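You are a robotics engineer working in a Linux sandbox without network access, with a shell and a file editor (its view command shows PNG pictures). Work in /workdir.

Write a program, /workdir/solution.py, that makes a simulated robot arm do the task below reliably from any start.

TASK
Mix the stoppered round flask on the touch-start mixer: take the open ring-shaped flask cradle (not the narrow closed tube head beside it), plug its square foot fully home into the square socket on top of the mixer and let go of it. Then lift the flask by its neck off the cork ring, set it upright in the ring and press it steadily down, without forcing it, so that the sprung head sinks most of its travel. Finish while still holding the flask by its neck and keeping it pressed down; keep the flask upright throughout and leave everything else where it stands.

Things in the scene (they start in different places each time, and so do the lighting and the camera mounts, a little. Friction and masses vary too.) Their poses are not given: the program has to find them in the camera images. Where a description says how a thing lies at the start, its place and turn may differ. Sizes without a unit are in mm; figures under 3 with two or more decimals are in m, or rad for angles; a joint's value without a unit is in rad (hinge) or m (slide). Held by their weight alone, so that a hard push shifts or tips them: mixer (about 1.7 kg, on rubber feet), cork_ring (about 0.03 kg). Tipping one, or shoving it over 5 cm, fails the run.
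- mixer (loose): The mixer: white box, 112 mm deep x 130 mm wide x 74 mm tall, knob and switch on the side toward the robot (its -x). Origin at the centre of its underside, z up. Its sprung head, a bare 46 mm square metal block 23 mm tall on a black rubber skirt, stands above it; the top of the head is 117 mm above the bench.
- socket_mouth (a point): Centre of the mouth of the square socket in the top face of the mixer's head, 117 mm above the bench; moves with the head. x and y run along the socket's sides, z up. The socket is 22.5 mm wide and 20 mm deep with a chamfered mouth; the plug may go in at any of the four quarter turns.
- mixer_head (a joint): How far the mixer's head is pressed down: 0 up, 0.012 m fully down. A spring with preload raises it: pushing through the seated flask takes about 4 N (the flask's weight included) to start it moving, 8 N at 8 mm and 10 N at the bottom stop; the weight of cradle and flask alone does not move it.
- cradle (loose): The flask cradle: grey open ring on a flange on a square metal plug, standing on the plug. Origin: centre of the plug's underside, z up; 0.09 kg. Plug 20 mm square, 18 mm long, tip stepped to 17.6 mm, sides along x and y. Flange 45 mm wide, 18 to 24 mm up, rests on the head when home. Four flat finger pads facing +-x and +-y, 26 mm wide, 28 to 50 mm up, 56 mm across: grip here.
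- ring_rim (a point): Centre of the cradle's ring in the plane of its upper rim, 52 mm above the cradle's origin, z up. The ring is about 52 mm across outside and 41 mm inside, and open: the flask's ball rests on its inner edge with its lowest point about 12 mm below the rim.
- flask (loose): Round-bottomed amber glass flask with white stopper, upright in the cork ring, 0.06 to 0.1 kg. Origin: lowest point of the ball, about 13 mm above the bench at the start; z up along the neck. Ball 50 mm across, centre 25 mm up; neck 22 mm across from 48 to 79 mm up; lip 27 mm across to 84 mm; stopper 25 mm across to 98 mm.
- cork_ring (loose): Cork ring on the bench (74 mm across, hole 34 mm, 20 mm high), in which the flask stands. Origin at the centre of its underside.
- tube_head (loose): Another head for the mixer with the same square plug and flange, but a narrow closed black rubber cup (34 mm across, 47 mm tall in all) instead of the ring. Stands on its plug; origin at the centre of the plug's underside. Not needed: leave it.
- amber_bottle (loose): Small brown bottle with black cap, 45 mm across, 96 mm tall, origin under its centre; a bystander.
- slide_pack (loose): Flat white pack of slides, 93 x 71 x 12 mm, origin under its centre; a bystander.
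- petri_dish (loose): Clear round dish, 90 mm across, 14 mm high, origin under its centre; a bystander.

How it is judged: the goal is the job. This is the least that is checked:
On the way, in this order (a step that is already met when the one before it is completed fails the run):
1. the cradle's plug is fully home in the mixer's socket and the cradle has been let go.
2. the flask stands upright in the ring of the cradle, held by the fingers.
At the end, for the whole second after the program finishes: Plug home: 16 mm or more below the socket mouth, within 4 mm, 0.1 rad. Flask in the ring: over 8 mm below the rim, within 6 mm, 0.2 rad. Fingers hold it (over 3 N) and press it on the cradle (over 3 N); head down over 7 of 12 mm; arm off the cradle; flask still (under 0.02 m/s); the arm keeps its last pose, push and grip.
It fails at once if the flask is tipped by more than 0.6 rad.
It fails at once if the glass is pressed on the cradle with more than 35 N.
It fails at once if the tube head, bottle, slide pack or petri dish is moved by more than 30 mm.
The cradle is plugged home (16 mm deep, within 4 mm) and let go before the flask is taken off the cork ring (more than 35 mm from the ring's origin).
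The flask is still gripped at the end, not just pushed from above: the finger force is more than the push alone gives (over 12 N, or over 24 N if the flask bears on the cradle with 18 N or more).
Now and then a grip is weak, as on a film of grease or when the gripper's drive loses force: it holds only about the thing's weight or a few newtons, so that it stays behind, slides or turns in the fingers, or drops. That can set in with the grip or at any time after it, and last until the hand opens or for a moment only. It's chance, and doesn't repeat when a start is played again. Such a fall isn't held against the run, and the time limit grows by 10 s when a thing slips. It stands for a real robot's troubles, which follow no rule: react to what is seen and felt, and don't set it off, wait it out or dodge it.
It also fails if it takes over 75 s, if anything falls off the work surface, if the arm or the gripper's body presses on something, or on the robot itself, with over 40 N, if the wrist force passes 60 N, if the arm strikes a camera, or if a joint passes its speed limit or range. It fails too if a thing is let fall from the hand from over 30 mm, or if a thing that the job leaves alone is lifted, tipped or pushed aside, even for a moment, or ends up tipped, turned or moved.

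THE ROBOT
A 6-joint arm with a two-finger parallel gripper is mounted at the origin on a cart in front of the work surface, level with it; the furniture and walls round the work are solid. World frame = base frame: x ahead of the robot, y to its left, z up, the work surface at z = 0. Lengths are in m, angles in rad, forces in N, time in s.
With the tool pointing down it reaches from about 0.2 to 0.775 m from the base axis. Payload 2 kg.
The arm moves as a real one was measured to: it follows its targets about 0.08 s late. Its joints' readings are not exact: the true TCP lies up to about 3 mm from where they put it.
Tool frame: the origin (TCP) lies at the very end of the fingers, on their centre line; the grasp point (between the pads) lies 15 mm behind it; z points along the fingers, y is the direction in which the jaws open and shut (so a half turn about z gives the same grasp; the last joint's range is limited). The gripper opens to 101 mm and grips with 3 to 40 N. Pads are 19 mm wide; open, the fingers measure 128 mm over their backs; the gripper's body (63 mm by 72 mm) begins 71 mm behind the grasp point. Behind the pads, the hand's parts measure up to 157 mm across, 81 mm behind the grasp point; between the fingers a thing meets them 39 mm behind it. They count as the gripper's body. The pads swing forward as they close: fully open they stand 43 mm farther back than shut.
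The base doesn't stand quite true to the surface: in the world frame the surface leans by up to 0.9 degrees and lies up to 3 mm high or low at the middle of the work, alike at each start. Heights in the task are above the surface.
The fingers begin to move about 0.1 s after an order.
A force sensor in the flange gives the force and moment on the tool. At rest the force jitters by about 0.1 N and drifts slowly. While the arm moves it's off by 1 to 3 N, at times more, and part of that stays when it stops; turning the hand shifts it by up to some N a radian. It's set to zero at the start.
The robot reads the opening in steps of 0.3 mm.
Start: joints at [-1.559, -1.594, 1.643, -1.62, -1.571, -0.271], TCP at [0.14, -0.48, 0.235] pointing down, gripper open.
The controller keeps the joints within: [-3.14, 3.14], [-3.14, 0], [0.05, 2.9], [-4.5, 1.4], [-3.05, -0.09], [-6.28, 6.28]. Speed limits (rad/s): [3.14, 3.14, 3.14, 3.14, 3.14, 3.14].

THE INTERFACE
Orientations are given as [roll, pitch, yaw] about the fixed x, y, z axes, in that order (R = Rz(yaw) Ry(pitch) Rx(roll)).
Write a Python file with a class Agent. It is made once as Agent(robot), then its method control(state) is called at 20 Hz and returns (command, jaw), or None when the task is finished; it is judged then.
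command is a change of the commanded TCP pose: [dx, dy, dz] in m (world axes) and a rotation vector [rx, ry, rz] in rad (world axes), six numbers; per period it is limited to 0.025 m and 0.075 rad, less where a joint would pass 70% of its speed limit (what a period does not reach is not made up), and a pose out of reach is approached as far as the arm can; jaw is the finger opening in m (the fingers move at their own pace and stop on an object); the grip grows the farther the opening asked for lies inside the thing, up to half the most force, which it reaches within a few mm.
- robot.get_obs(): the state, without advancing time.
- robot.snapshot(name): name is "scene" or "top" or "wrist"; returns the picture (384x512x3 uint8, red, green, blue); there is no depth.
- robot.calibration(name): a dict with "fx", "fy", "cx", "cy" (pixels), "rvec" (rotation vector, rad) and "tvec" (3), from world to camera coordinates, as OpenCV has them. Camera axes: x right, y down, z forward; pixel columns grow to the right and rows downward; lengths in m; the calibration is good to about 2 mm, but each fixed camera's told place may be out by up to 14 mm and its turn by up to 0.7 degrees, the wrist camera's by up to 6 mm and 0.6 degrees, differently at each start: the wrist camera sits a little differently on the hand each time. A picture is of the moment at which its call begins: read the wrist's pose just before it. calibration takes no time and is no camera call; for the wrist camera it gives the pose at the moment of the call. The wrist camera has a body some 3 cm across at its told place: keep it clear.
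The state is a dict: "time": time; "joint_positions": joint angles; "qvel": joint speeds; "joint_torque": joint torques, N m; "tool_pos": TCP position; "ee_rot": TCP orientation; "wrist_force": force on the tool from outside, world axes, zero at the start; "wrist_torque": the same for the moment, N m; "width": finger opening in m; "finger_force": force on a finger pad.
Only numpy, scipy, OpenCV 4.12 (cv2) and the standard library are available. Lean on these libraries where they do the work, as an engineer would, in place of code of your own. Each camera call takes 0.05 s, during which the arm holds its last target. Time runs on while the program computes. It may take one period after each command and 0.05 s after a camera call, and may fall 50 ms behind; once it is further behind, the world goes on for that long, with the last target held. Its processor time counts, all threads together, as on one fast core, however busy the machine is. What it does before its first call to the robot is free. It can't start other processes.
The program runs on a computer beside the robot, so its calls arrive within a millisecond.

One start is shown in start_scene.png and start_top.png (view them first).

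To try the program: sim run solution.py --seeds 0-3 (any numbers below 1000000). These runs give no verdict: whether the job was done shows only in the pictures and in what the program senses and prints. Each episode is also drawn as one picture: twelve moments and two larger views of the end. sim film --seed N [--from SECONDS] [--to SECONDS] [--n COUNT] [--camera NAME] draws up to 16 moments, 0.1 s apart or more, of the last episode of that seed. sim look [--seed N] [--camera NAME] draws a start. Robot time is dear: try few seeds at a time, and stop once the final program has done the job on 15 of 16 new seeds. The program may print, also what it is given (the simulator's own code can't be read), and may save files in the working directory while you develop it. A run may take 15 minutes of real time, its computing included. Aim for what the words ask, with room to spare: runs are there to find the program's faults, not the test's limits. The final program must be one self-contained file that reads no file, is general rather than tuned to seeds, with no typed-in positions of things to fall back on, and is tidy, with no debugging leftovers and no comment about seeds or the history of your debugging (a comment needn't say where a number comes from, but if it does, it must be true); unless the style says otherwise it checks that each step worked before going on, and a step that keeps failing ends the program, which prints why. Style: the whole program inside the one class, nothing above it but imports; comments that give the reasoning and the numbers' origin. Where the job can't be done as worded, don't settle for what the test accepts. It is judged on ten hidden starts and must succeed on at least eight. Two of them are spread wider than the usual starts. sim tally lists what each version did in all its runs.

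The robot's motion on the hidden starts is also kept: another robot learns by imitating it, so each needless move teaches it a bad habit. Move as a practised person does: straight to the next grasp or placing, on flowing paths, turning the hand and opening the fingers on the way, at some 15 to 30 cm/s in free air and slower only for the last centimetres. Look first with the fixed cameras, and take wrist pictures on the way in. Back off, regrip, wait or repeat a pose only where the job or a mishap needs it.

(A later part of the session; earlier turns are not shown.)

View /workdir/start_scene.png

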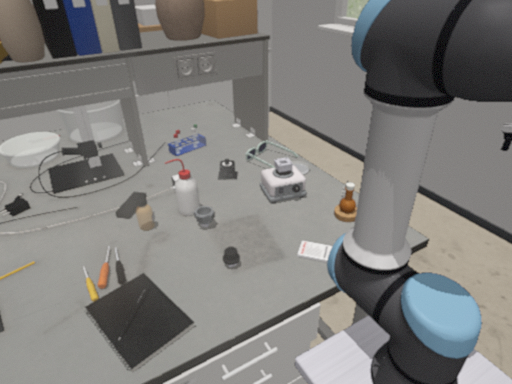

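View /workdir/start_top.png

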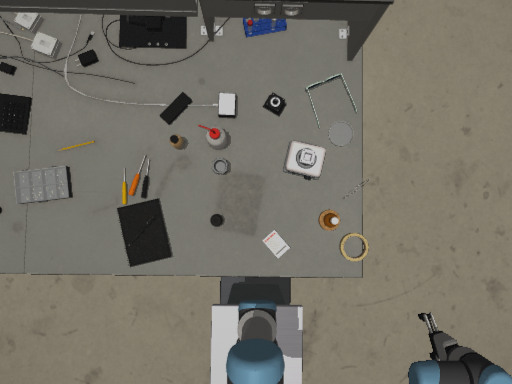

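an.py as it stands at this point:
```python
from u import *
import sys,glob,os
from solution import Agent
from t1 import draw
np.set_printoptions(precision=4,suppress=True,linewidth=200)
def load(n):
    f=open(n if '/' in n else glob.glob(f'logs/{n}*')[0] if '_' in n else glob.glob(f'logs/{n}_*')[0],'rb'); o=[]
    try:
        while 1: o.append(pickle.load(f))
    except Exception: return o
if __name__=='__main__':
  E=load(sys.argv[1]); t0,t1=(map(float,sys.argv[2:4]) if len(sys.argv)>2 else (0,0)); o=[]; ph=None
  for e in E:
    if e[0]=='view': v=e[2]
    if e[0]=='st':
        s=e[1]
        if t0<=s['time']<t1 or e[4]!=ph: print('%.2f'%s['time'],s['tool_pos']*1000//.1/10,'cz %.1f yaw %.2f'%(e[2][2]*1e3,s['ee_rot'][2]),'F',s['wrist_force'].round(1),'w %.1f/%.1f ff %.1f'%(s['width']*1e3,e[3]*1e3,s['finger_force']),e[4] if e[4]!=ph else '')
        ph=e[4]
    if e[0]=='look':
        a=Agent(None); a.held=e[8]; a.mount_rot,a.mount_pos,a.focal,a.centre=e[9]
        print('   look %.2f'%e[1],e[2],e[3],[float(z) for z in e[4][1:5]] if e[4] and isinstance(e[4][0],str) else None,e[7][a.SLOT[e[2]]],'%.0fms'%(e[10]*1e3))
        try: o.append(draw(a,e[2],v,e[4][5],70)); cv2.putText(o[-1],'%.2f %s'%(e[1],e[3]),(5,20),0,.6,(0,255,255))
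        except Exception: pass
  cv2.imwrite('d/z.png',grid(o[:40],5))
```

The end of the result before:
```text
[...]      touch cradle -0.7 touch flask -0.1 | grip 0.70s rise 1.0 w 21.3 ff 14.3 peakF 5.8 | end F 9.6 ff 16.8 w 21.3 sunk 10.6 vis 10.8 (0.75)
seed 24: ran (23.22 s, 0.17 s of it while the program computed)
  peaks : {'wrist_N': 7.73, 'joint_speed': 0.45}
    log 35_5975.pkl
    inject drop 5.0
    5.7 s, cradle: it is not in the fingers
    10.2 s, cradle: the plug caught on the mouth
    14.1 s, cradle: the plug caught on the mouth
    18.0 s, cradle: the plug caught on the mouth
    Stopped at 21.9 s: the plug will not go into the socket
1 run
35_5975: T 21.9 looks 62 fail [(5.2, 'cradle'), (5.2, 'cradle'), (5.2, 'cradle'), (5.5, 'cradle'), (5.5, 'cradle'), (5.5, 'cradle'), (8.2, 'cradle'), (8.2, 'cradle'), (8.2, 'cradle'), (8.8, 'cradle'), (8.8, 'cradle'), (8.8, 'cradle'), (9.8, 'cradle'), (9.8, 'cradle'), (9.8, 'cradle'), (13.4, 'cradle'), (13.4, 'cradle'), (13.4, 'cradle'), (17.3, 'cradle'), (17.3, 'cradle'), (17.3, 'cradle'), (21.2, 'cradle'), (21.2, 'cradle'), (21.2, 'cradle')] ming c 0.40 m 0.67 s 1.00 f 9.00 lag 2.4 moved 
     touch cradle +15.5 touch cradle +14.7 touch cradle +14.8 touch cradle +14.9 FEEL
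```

```bash
cd /workdir && python3 an.py 35 4.9 6.2 | cut -c1-160 | sed -n 1,110p; sim film --seed 24 --from 5 --to 11 --n 12
```

```bash
cd /workdir && python3 an.py 34 4.6 5.4 | cut -c1-160 | sed -n 1,60p; python3 an.py 35 >/dev/null
```

```text
0.00 [ 139.5 -480.2  234.9] cz 235.0 yaw -1.29 F [0. 0. 0.] w 100.8/66.0 ff 0.0 _reach/_travel
   look 2.80 cradle True [0.0, 0.71, 0.0, 0.0] [ 0.4993  0.1885  0.0007 -0.0001  0.0001 -0.3333] 104ms
   look 2.80 cradle True [0.0, 0.7, 0.0, 0.0] [0.4993 0.1885 0.0007 0.     0.0001 1.2348] 100ms
   look 3.15 cradle True [0.0, 0.78, 0.0, 0.0] [ 0.5     0.1896  0.0015  0.0004 -0.0008 -1.901 ] 59ms
   look 3.15 cradle True [0.0, 0.44, 0.0, 0.0] [ 0.4998  0.1895  0.0011 -0.0005  0.0001 -1.1191] 55ms
   look 3.50 cradle True [0.0, 0.88, 0.0, 0.0] [ 0.5001  0.1898  0.0012  0.0004 -0.0009 -1.899 ] 47ms
   look 3.50 cradle True [0.0, 0.44, 0.0, 0.0] [ 0.5     0.1897  0.0013  0.0009 -0.0002 -1.1183] 48ms
4.10 [499.7 190.   15.9] cz 19.6 yaw -1.90 F [-0.1  0.9 -0.3] w 65.9/51.0 ff 0.0 _fit_cradle/_fingers_settled
4.30 [499.9 190.   15.3] cz 21.4 yaw -1.90 F [-0.4  0.5  7.4] w 55.7/51.0 ff 18.4 _fit_cradle/_carry/_travel
   look 4.50 cradle True [0.0, 0.89, 0.0, 0.0] [-0.0013  0.     -0.0207 -0.0003  0.0139  0.0002] 84ms
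   look 4.50 cradle True [0.0, 0.84, 0.0, 0.0] [-0.0006  0.     -0.0204 -0.0003  0.0012  0.0004] 43ms
4.90 [500.6 187.4  99.4] cz 136.7 yaw -1.87 F [-0.8  1.7 -3.3] w 55.7/51.0 ff 21.4 
4.95 [502.1 183.5 113.2] cz 147.4 yaw -1.84 F [ 0.7  2.5 -0.1] w 55.7/51.0 ff 21.4 
   look 5.00 cradle True [0.0, 0.89, 0.0, 0.0] [-0.0014  0.     -0.0207 -0.0007  0.017   0.0006] 80ms
   look 5.00 cradle True [0.0, 0.86, 0.0, 0.0] [-0.0005  0.     -0.0204 -0.0009  0.0015  0.0007] 44ms
5.00 [504.4 177.9 126.1] cz 156.5 yaw -1.80 F [1.2 2.5 0.1] w 55.7/51.0 ff 21.4 
5.10 [509.2 167.  143.1] cz 163.8 yaw -1.73 F [-1.1  3.3 -1.3] w 55.7/51.0 ff 21.4 
5.15 [511.1 160.5 148.9] cz 169.5 yaw -1.70 F [-1.4  2.2 -1.7] w 55.7/51.0 ff 21.3 
5.20 [515.2 150.9 156.2] cz 173.8 yaw -1.66 F [-0.1  1.9  0.4] w 59.6/51.0 ff 0.0 
   look 5.25 cradle False [0.0, 0.0, 0.0, 0.0] [-0.0005  0.     -0.0204 -0.0009  0.0015  0.0007] 81ms
   look 5.25 cradle False [0.0, 0.0, 0.0, 0.0] [-0.0005  0.     -0.0204 -0.0009  0.0015  0.0007] 245ms
   look 5.25 cradle False [0.0, 0.0, 0.0, 0.0] [-0.0005  0.     -0.0204 -0.0009  0.      0.0007] 38ms
5.25 [520.  139.8 162.9] cz 176.9 yaw -1.63 F [-1.   2.5  0.4] w 59.9/51.0 ff 0.0 
5.35 [527.2 122.2 170.3] cz 178.4 yaw -1.60 F [ 0.3  3.2 -1.2] w 54.8/51.0 ff 0.0 
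5.40 [530.3 114.2 172.5] cz 178.9 yaw -1.59 F [ 0.1 -0.  -0.4] w 51.1/51.0 ff 0.0 
5.45 [533.8 105.7 174.5] cz 178.9 yaw -1.58 F [0.1 0.2 0.3] w 51.1/51.0 ff 0.0 
   look 5.50 cradle False [0.0, 0.0, 0.0, 0.0] [-0.0005  0.     -0.0204 -0.0009  0.      0.0007] 79ms
   look 5.50 cradle False [0.0, 0.0, 0.0, 0.0] [-0.0005  0.     -0.0204 -0.0009  0.      0.0007] 271ms
   look 5.50 cradle False [0.0, 0.0, 0.0, 0.0] [-0.0005  0.     -0.0204 -0.0009  0.      0.0007] 44ms
5.50 [536.1 100.2 175.5] cz 179.9 yaw -1.58 F [-0.1 -0.1 -0.2] w 51.1/51.0 ff 0.0 _fit_cradle/_carry/_put_back/_slide
5.60 [537.   97.7 176. ] cz 180.9 yaw -1.58 F [-0.2  0.6 -0.8] w 51.1/51.0 ff 0.0 
5.65 [536.9  97.6 176.5] cz 180.9 yaw -1.57 F [-0.4  1.1 -0.3] w 51.1/66.0 ff 0.0 _let_go/_fingers_settled
5.70 [536.9  97.7 177.4] cz 180.9 yaw -1.57 F [-0.3  0.8 -0.6] w 51.1/66.0 ff 0.0 
5.75 [537.   97.7 177.9] cz 180.9 yaw -1.57 F [-0.5  0.4  0. ] w 51.1/66.0 ff 0.0 
5.80 [537.   97.7 178. ] cz 180.9 yaw -1.57 F [-0.2  0.6 -0.1] w 55.9/66.0 ff 0.0 
5.85 [537.   97.8 178. ] cz 180.9 yaw -1.57 F [-0.4  0.7 -0.1] w 62.5/66.0 ff 0.0 
   look 5.90 cradle True [0.0, 0.42, 0.0, 0.0] [ 0.5243  0.0723 -0.001   0.0021  0.0204 -1.6187] 141ms
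   look 5.90 cradle False [0.0, 0.0, 0.0, 0.0] [ 0.5388  0.0962  0.      0.      0.     -0.7888] 143ms
   look 5.90 cradle True [0.0, 0.41, 0.0, 0.0] [ 0.5244  0.0789 -0.0009 -0.0027  0.0248 -1.5692] 178ms
   look 5.90 cradle True [0.0, 0.4, 0.0, 0.0] [ 0.525   0.077   0.0028  0.023   0.0245 -0.6419] 187ms
5.90 [536.9  97.8 178. ] cz 182.6 yaw -1.57 F [-0.6  0.9 -0.3] w 65.9/66.0 ff 0.0 _reach/_travel
6.05 [536.9  97.8 178.1] cz 186.1 yaw -1.57 F [-0.4  0.7 -0.7] w 65.9/66.0 ff 0.0 
6.10 [536.8  97.8 179.1] cz 191.4 yaw -1.57 F [-0.3  0.3 -1. ] w 65.9/66.0 ff 0.0 
6.15 [536.7  97.8 181.7] cz 198.4 yaw -1.57 F [-0.5  0.1 -1.8] w 65.9/66.0 ff 0.0 
   look 6.85 cradle False [0.0, 0.0, 0.0, 0.0] [ 0.5244  0.079  -0.0008 -0.0027  0.0249 -1.5692] 59ms
   look 6.85 cradle False [0.0, 0.0, 0.0, 0.0] [ 0.5244  0.079  -0.0008 -0.0027  0.0249 -0.7838] 59ms
   look 6.85 cradle True [0.0, 0.42, 0.0, 0.0] [ 0.5239  0.0778 -0.0001 -0.0028  0.025  -1.6309] 143ms
   look 6.85 cradle False [0.0, 0.0, 0.0, 0.0] [ 0.5244  0.079  -0.0008 -0.0027  0.0249 -0.7838] 149ms
   look 7.05 cradle False [0.0, 0.0, 0.0, 0.0] [ 0.5238  0.0779 -0.     -0.0028  0.0251 -1.6308] 56ms
   look 7.05 cradle False [0.0, 0.0, 0.0, 0.0] [ 0.5238  0.0779 -0.     -0.0028  0.0251 -0.8454] 63ms
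   look 7.05 cradle True [0.0, 0.42, 0.0, 0.0] [ 0.5241  0.0808 -0.0019 -0.0026  0.0255 -1.5902] 157ms
   look 7.05 cradle False [0.0, 0.0, 0.0, 0.0] [ 0.5238  0.0779 -0.     -0.0028  0.0251 -0.8454] 144ms
   look 7.25 cradle False [0.0, 0.0, 0.0, 0.0] [ 0.5241  0.0808 -0.0019 -0.0026  0.0255 -1.5902] 54ms
   look 7.25 cradle False [0.0, 0.0, 0.0, 0.0] [ 0.5241  0.0808 -0.0019 -0.0026  0.0255 -0.8048] 55ms
   look 7.25 cradle True [0.0, 0.47, 0.0, 0.0] [ 0.5237  0.075  -0.0022 -0.0028  0.0253 -1.6592] 158ms
   look 7.25 cradle False [0.0, 0.0, 0.0, 0.0] [ 0.5241  0.0808 -0.0019 -0.0026  0.0255 -0.8048] 157ms
7.85 [523.4  75.2  13.8] cz 16.2 yaw -1.66 F [-0.3  0.8 -0.3] w 65.9/51.0 ff 0.0 _fit_cradle/_fingers_settled
8.05 [523.6  75.1  13.5] cz 18.0 yaw -1.66 F [0.2 1.7 8.2] w 55.7/51.0 ff 19.9 _fit_cradle/_carry/_travel
   look 8.25 cradle False [0.0, 0.0, 0.0, 0.0] [ 0.      0.     -0.0185  0.      0.      0.    ] 76ms
   look 8.25 cradle False [0.0, 0.0, 0.0, 0.0] [ 0.      0.     -0.0185  0.      0.      0.    ] 234ms
   look 8.25 cradle False [0.0, 0.0, 0.0, 0.0] [ 0.      0.     -0.0185  0.      0.      0.    ] 36ms
   look 8.75 cradle False [0.0, 0.0, 0.0, 0.0] [ 0.      0.     -0.0185  0.      0.      0.    ] 79ms
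   look 8.75 cradle False [0.0, 0.0, 0.0, 0.0] [ 0.      0.     -0.0185  0.      0.      0.    ] 232ms
   look 8.75 cradle False [0.0, 0.0, 0.0, 0.0] [ 0.      0.     -0.0185  0.      0.      0.    ] 40ms
   look 9.20 mixer True [0.0, 0.67, 0.0, 0.0] [ 0.6182 -0.1068  0.1183 -0.0002  0.     -1.5429] 107ms
   look 9.20 screws True [0.0, 1.0, 0.0, 0.0] [ 0.6185 -0.1078  0.1181 -0.0008  0.0011 -1.5647] 49ms
   look 9.45 mixer True [0.0, 0.75, 0.0, 0.0] [ 0.6184 -0.1077  0.1182 -0.0011  0.0009 -1.5647] 53ms
   look 9.45 screws True [0.0, 1.0, 0.0, 0.0] [ 0.6188 -0.1075  0.1178 -0.001   0.0005 -1.567 ] 28ms
   look 9.75 cradle False [0.0, 0.0, 0.0, 0.0] [ 0.      0.     -0.0185  0.      0.      0.    ] 72ms
   look 9.75 cradle False [0.0, 0.0, 0.0, 0.0] [ 0.      0.     -0.0185  0.      0.      0.    ] 234ms
   look 9.75 cradle False [0.0, 0.0, 0.0, 0.0] [ 0.      0.     -0.0185  0.      0.      0.    ] 39ms
   look 9.75 mixer True [0.0, 0.81, 0.0, 0.0] [ 0.6189 -0.1081  0.1178 -0.001   0.0002 -1.5669] 41ms
   look 9.75 screws True [0.0, 1.0, 0.0, 0.0] [ 0.6192 -0.1081  0.1179 -0.0013  0.0001 -1.567 ] 24ms
10.25 [ 617.9 -106.6  133.2] cz 129.8 yaw -1.57 F [-1.5  0.4  5.9] w 55.7/51.0 ff 21.4 _fit_cradle/_seat_plug/_feel_for_socket
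11.95 [ 616.7 -107.2  130.8] cz 130.8 yaw -1.57 F [ 1.9 -2.8  5.5] w 55.7/51.0 ff 21.5 _fit_cradle/_seat_plug/_slide
13.25 [ 615.3 -106.3  154. ] cz 155.3 yaw -1.57 F [-0.2  0.6 -1. ] w 55.7/51.0 ff 21.0 _fit_cradle/_seat_plug/_travel
   look 13.40 cradle False [0.0, 0.0, 0.0, 0.0] [ 0.      0.     -0.0185  0.      0.      0.    ] 80ms
   look 13.40 cradle False [0.0, 0.0, 0.0, 0.0] [ 0.      0.     -0.0185  0.      0.      0.    ] 252ms
   look 13.40 cradle False [0.0, 0.0, 0.0, 0.0] [ 0.      0.     -0.0185  0.      0.      0.    ] 43ms
   look 13.40 mixer True [0.0, 0.89, 0.0, 0.0] [ 0.6192 -0.1086  0.1181 -0.0013 -0.0001 -1.5586] 124ms
   look 13.40 screws True [0.0, 1.0, 0.0, 0.0] [ 0.6193 -0.1085  0.1189 -0.0013 -0.0004 -1.5681] 40ms
14.07 [ 617.9 -107.1  133.4] cz 130.1 yaw -1.57 F [-1.   0.4  5.1] w 55.7/51.0 ff 21.4 _fit_cradle/_seat_plug/_feel_for_socket
15.82 [ 616.5 -107.6  131. ] cz 131.0 yaw -1.57 F [ 1.8 -2.1  5.2] w 55.7/51.0 ff 21.5 _fit_cradle/_seat_plug/_slide
17.17 [ 615.2 -106.8  155. ] cz 156.3 yaw -1.57 F [ 0.4  0.4 -1.5] w 55.7/51.0 ff 21.0 _fit_cradle/_seat_plug/_travel
   look 17.32 cradle False [0.0, 0.0, 0.0, 0.0] [ 0.      0.     -0.0185  0.      0.      0.    ] 81ms
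   look 17.32 cradle False [0.0, 0.0, 0.0, 0.0] [ 0.      0.     -0.0185  0.      0.      0.    ] 253ms
   look 17.32 cradle False [0.0, 0.0, 0.0, 0.0] [ 0.      0.     -0.0185  0.      0.      0.    ] 43ms
   look 17.32 mixer True [0.0, 0.89, 0.0, 0.0] [ 0.6192 -0.1088  0.1191 -0.0014 -0.0006 -1.5623] 123ms
   look 17.32 screws True [0.0, 1.0, 0.0, 0.0] [ 0.6193 -0.1086  0.1188 -0.0014 -0.0007 -1.5675] 36ms
17.97 [ 617.9 -107.1  133.4] cz 130.1 yaw -1.57 F [-0.6  0.2  5.2] w 55.7/51.0 ff 21.4 _fit_cradle/_seat_plug/_feel_for_socket
19.72 [ 616.5 -107.6  131. ] cz 131.1 yaw -1.57 F [ 1.9 -1.6  4.9] w 55.7/51.0 ff 21.5 _fit_cradle/_seat_plug/_slide
21.07 [ 615.2 -106.8  154.9] cz 156.2 yaw -1.57 F [ 0.   0.9 -1.5] w 55.7/51.0 ff 21.0 _fit_cradle/_seat_plug/_travel
   look 21.22 cradle False [0.0, 0.0, 0.0, 0.0] [ 0.      0.     -0.0185  0.      0.      0.    ] 75ms
   look 21.22 cradle False [0.0, 0.0, 0.0, 0.0] [ 0.      0.     -0.0185  0.      0.      0.    ] 243ms
   look 21.22 cradle False [0.0, 0.0, 0.0, 0.0] [ 0.      0.     -0.0185  0.      0.      0.    ] 40ms
   look 21.22 mixer True [0.0, 0.91, 0.0, 0.0] [ 0.6192 -0.1088  0.119  -0.0014 -0.0009 -1.564 ] 119ms
   look 21.22 screws True [0.0, 1.0, 0.0, 0.0] [ 0.6192 -0.1086  0.1186 -0.0015 -0.001  -1.567 ] 36ms
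21.87 [ 617.9 -107.1  133.3] cz 129.9 yaw -1.57 F [-1.2  0.5  5.3] w 55.7/51.0 ff 21.4 
picture: /workdir/pics/part_0_24.png
```

```text
0.00 [ 139.5 -480.2  234.9] cz 235.0 yaw -1.29 F [0. 0. 0.] w 100.8/66.0 ff 0.0 _reach/_travel
   look 3.10 cradle True [0.0, 0.57, 0.0, 0.0] [ 0.5429  0.29    0.0008  0.0001 -0.0003 -0.3189] 132ms
   look 3.10 cradle True [0.0, 0.73, 0.0, 0.0] [ 0.5426  0.2899  0.0002 -0.0003  0.0009  0.4996] 132ms
   look 3.45 cradle True [0.0, 0.72, 0.0, 0.0] [ 0.5429  0.2906  0.0011 -0.0016  0.0006 -1.0864] 40ms
   look 3.45 cradle True [0.0, 0.56, 0.0, 0.0] [ 0.5431  0.2908  0.0004 -0.0008  0.001  -0.2885] 40ms
   look 3.75 cradle True [0.0, 0.78, 0.0, 0.0] [ 0.5433  0.2911  0.0007 -0.0019  0.001  -1.0949] 40ms
   look 3.75 cradle True [0.0, 0.48, 0.0, 0.0] [ 0.5438  0.2912  0.0008 -0.0009  0.0015 -0.2966] 40ms
4.30 [542.9 291.3  14.8] cz 19.1 yaw -1.09 F [-0.5  1.  -0.1] w 65.9/51.0 ff 0.0 _fit_cradle/_fingers_settled
4.50 [543.2 291.3  14. ] cz 20.8 yaw -1.09 F [-1.9  1.   8.9] w 55.7/51.0 ff 17.6 _fit_cradle/_carry/_travel
4.60 [542.9 291.3  15.1] cz 29.6 yaw -1.09 F [ 0.1  1.7 -1.7] w 55.7/51.0 ff 21.6 
4.65 [542.7 291.3  17.6] cz 36.6 yaw -1.09 F [-0.5  1.3 -1.5] w 55.7/51.0 ff 21.6 
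   look 4.70 cradle True [0.0, 0.68, 0.0, 0.0] [-0.0009  0.     -0.0205 -0.0006  0.0207 -0.0006] 76ms
   look 4.70 cradle True [0.0, 0.69, 0.0, 0.0] [ 0.      0.     -0.0203 -0.0007  0.001  -0.0013] 40ms
4.70 [542.7 291.3  21.9] cz 45.3 yaw -1.09 F [-0.2  1.2 -2.4] w 55.7/51.0 ff 21.6 
4.80 [543.1 291.6  31.3] cz 55.8 yaw -1.09 F [-0.1  1.7 -1.7] w 59.6/51.0 ff 0.0 
   look 4.85 cradle True [0.0, 0.39, 0.0, 0.0] [ 0.0037 -0.     -0.0266 -0.001   0.0546 -0.0011] 80ms
   look 4.85 cradle False [0.0, 0.0, 0.0, 0.0] [ 0.0037 -0.     -0.0266 -0.001   0.     -0.0011] 40ms
4.85 [542.5 291.5  36.7] cz 61.1 yaw -1.09 F [-1.3  1.7 -2.8] w 59.9/51.0 ff 0.0 
4.95 [543.2 291.9  50.1] cz 61.1 yaw -1.09 F [-0.7  1.5  0.8] w 59.9/51.0 ff 0.0 
   look 5.00 cradle False [0.0, 0.0, 0.0, 0.0] [ 0.0037 -0.     -0.0266 -0.001   0.0546 -0.0011] 84ms
   look 5.00 cradle True [0.0, 0.53, 0.0, 0.0] [ 0.0051  0.001  -0.0554 -0.006  -0.0523 -0.0014] 252ms
   look 5.00 cradle True [0.0, 0.71, 0.0, 0.0] [ 0.0009  0.0015 -0.0581 -0.008  -0.0004 -0.0009] 44ms
5.00 [542.9 291.8  53.6] cz 61.1 yaw -1.09 F [-0.2  1.8  0.7] w 59.9/66.0 ff 0.0 _let_go/_fingers_settled
5.10 [542.9 291.9  56.1] cz 61.1 yaw -1.09 F [-0.4  1.3  0.2] w 51.1/66.0 ff 0.0 
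5.15 [542.8 291.8  56.1] cz 61.1 yaw -1.09 F [-0.4  1.1 -0.1] w 51.1/66.0 ff 0.0 
5.20 [542.7 291.8  56.1] cz 61.1 yaw -1.09 F [-0.3  1.4 -0.1] w 55.9/66.0 ff 0.0 
5.25 [542.7 291.8  56. ] cz 61.1 yaw -1.09 F [-0.4  1.  -0.1] w 62.5/66.0 ff 0.0 
   look 5.30 cradle True [0.0, 0.74, 0.0, 0.0] [ 0.5451  0.2917 -0.0003 -0.0069  0.0052 -1.0848] 128ms
   look 5.30 cradle True [0.0, 0.44, 0.0, 0.0] [ 0.5456  0.2918 -0.     -0.0007  0.0076 -0.2703] 128ms
5.30 [542.7 291.8  56. ] cz 60.2 yaw -1.09 F [-0.4  1.1 -0. ] w 65.9/66.0 ff 0.0 _reach/_travel
5.95 [544.8 291.9  13.8] cz 18.1 yaw -1.08 F [-1.1  1.6  0.4] w 65.9/51.0 ff 0.0 _fit_cradle/_fingers_settled
6.15 [545.  291.9  13. ] cz 19.8 yaw -1.08 F [-0.8  0.4  8. ] w 55.7/51.0 ff 18.4 _fit_cradle/_carry/_travel
   look 6.35 cradle True [0.0, 0.72, 0.0, 0.0] [-0.001   0.     -0.0194 -0.0004  0.0216 -0.0001] 80ms
   look 6.35 cradle True [0.0, 0.71, 0.0, 0.0] [ 0.      0.     -0.0192 -0.0003  0.001  -0.0003] 40ms
   look 6.85 cradle True [0.0, 0.72, 0.0, 0.0] [-0.0009  0.0001 -0.0194 -0.0007  0.0184 -0.0008] 72ms
   look 6.85 cradle True [0.0, 0.78, 0.0, 0.0] [-0.0001  0.0001 -0.0192 -0.0006  0.0011 -0.0012] 40ms
   look 7.70 mixer True [0.0, 0.89, 0.0, 0.0] [ 0.5468 -0.029   0.1176 -0.0001  0.0001 -1.9562] 84ms
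   look 7.70 screws True [0.0, 1.0, 0.0, 0.0] [ 0.5471 -0.0295  0.1171 -0.001   0.0006 -1.9636] 36ms
   look 7.95 mixer True [0.0, 0.81, 0.0, 0.0] [ 0.5471 -0.0296  0.1171 -0.0011  0.0004 -1.9637] 40ms
   look 7.95 screws True [0.0, 1.0, 0.0, 0.0] [ 0.5474 -0.0292  0.1172 -0.0012 -0.0008 -1.965 ] 24ms
   look 8.25 cradle True [0.0, 0.78, 0.0, 0.0] [-0.0005 -0.     -0.0188  0.0002  0.013  -0.0011] 80ms
   look 8.25 cradle True [0.0, 0.78, 0.0, 0.0] [ 0.0002 -0.     -0.0186  0.0003  0.001  -0.0011] 44ms
   look 8.25 mixer True [0.0, 0.71, 0.0, 0.0] [ 0.5473 -0.0298  0.1172 -0.0012 -0.0011 -1.965 ] 40ms
   look 8.25 screws True [0.0, 1.0, 0.0, 0.0] [ 0.5475 -0.03    0.1173 -0.0012 -0.0012 -1.9648] 24ms
9.15 [546.4 -28.5 115.2] cz 115.1 yaw -1.96 F [-1.7 -2.1  4.6] w 55.7/66.0 ff 22.3 _fit_cradle/_let_go/_fingers_settled
   look 9.35 cradle True [0.0, 0.77, 0.0, 0.0] [ 0.5475 -0.0297  0.0989 -0.0001  0.0036 -1.9623] 68ms
9.35 [546.4 -28.5 113.7] cz 116.8 yaw -1.96 F [-0.5 -2.7  0.7] w 65.6/66.0 ff 0.0 _reach/_travel
   look 10.10 flask True [0.0, 0.8, 0.0, 0.0] [ 0.4453 -0.1614  0.0122 -0.0001 -0.0001  0.0004] 40ms
   look 10.40 flask True [0.0, 0.84, 0.0, 0.0] [ 0.4457 -0.1612  0.0119  0.0003 -0.0007  0.0061] 32ms
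   look 10.70 flask True [0.0, 0.97, 0.0, 0.0] [ 0.4461 -0.161   0.0116  0.0004 -0.0009  0.0015] 44ms
11.25 [ 445.3 -160.3   57. ] cz 56.7 yaw -1.96 F [-0.3 -2.6  1. ] w 38.9/29.0 ff 0.0 _mix_flask/_grip_flask/_wait
11.30 [ 445.3 -160.3   56.2] cz 56.7 yaw -1.96 F [-0.3 -2.6  0.5] w 38.9/27.5 ff 0.0 _mix_flask/_grip_flask
11.75 [ 445.5 -160.5   56.9] cz 57.7 yaw -1.96 F [-0.4 -2.6  1.5] w 21.3/15.5 ff 14.3 _mix_flask/_grip_flask/_fingers_settled
11.95 [ 445.5 -160.5   57. ] cz 59.4 yaw -1.96 F [-0.1 -2.8  1.7] w 21.3/15.5 ff 14.3 _mix_flask/_carry/_travel
   look 12.15 flask True [0.0, 0.98, 0.0, 0.0] [ 0.0005  0.     -0.046  -0.0004  0.0031  0.    ] 44ms
   look 12.15 flask True [0.0, 0.93, 0.0, 0.0] [ 0.0005  0.     -0.0462 -0.0006  0.0004  0.    ] 40ms
   look 12.65 flask True [0.0, 0.95, 0.0, 0.0] [ 0.001   0.0001 -0.0451 -0.0007  0.0042  0.    ] 40ms
   look 12.65 flask True [0.0, 0.98, 0.0, 0.0] [ 0.0011  0.0001 -0.0455 -0.0003  0.0004  0.    ] 36ms
13.95 [546.  -26.9 182.5] cz 179.8 yaw -1.96 F [-1.1 -3.2  4.6] w 21.3/15.5 ff 16.1 _mix_flask/_press/_slide
14.35 [546.3 -27.  173.6] cz 173.5 yaw -1.96 F [-2.  -2.6  7.7] w 21.3/15.5 ff 16.8 _mix_flask/_press/_wait
```

View /workdir/pics/part_0_24.png

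View /workdir/d/z.png

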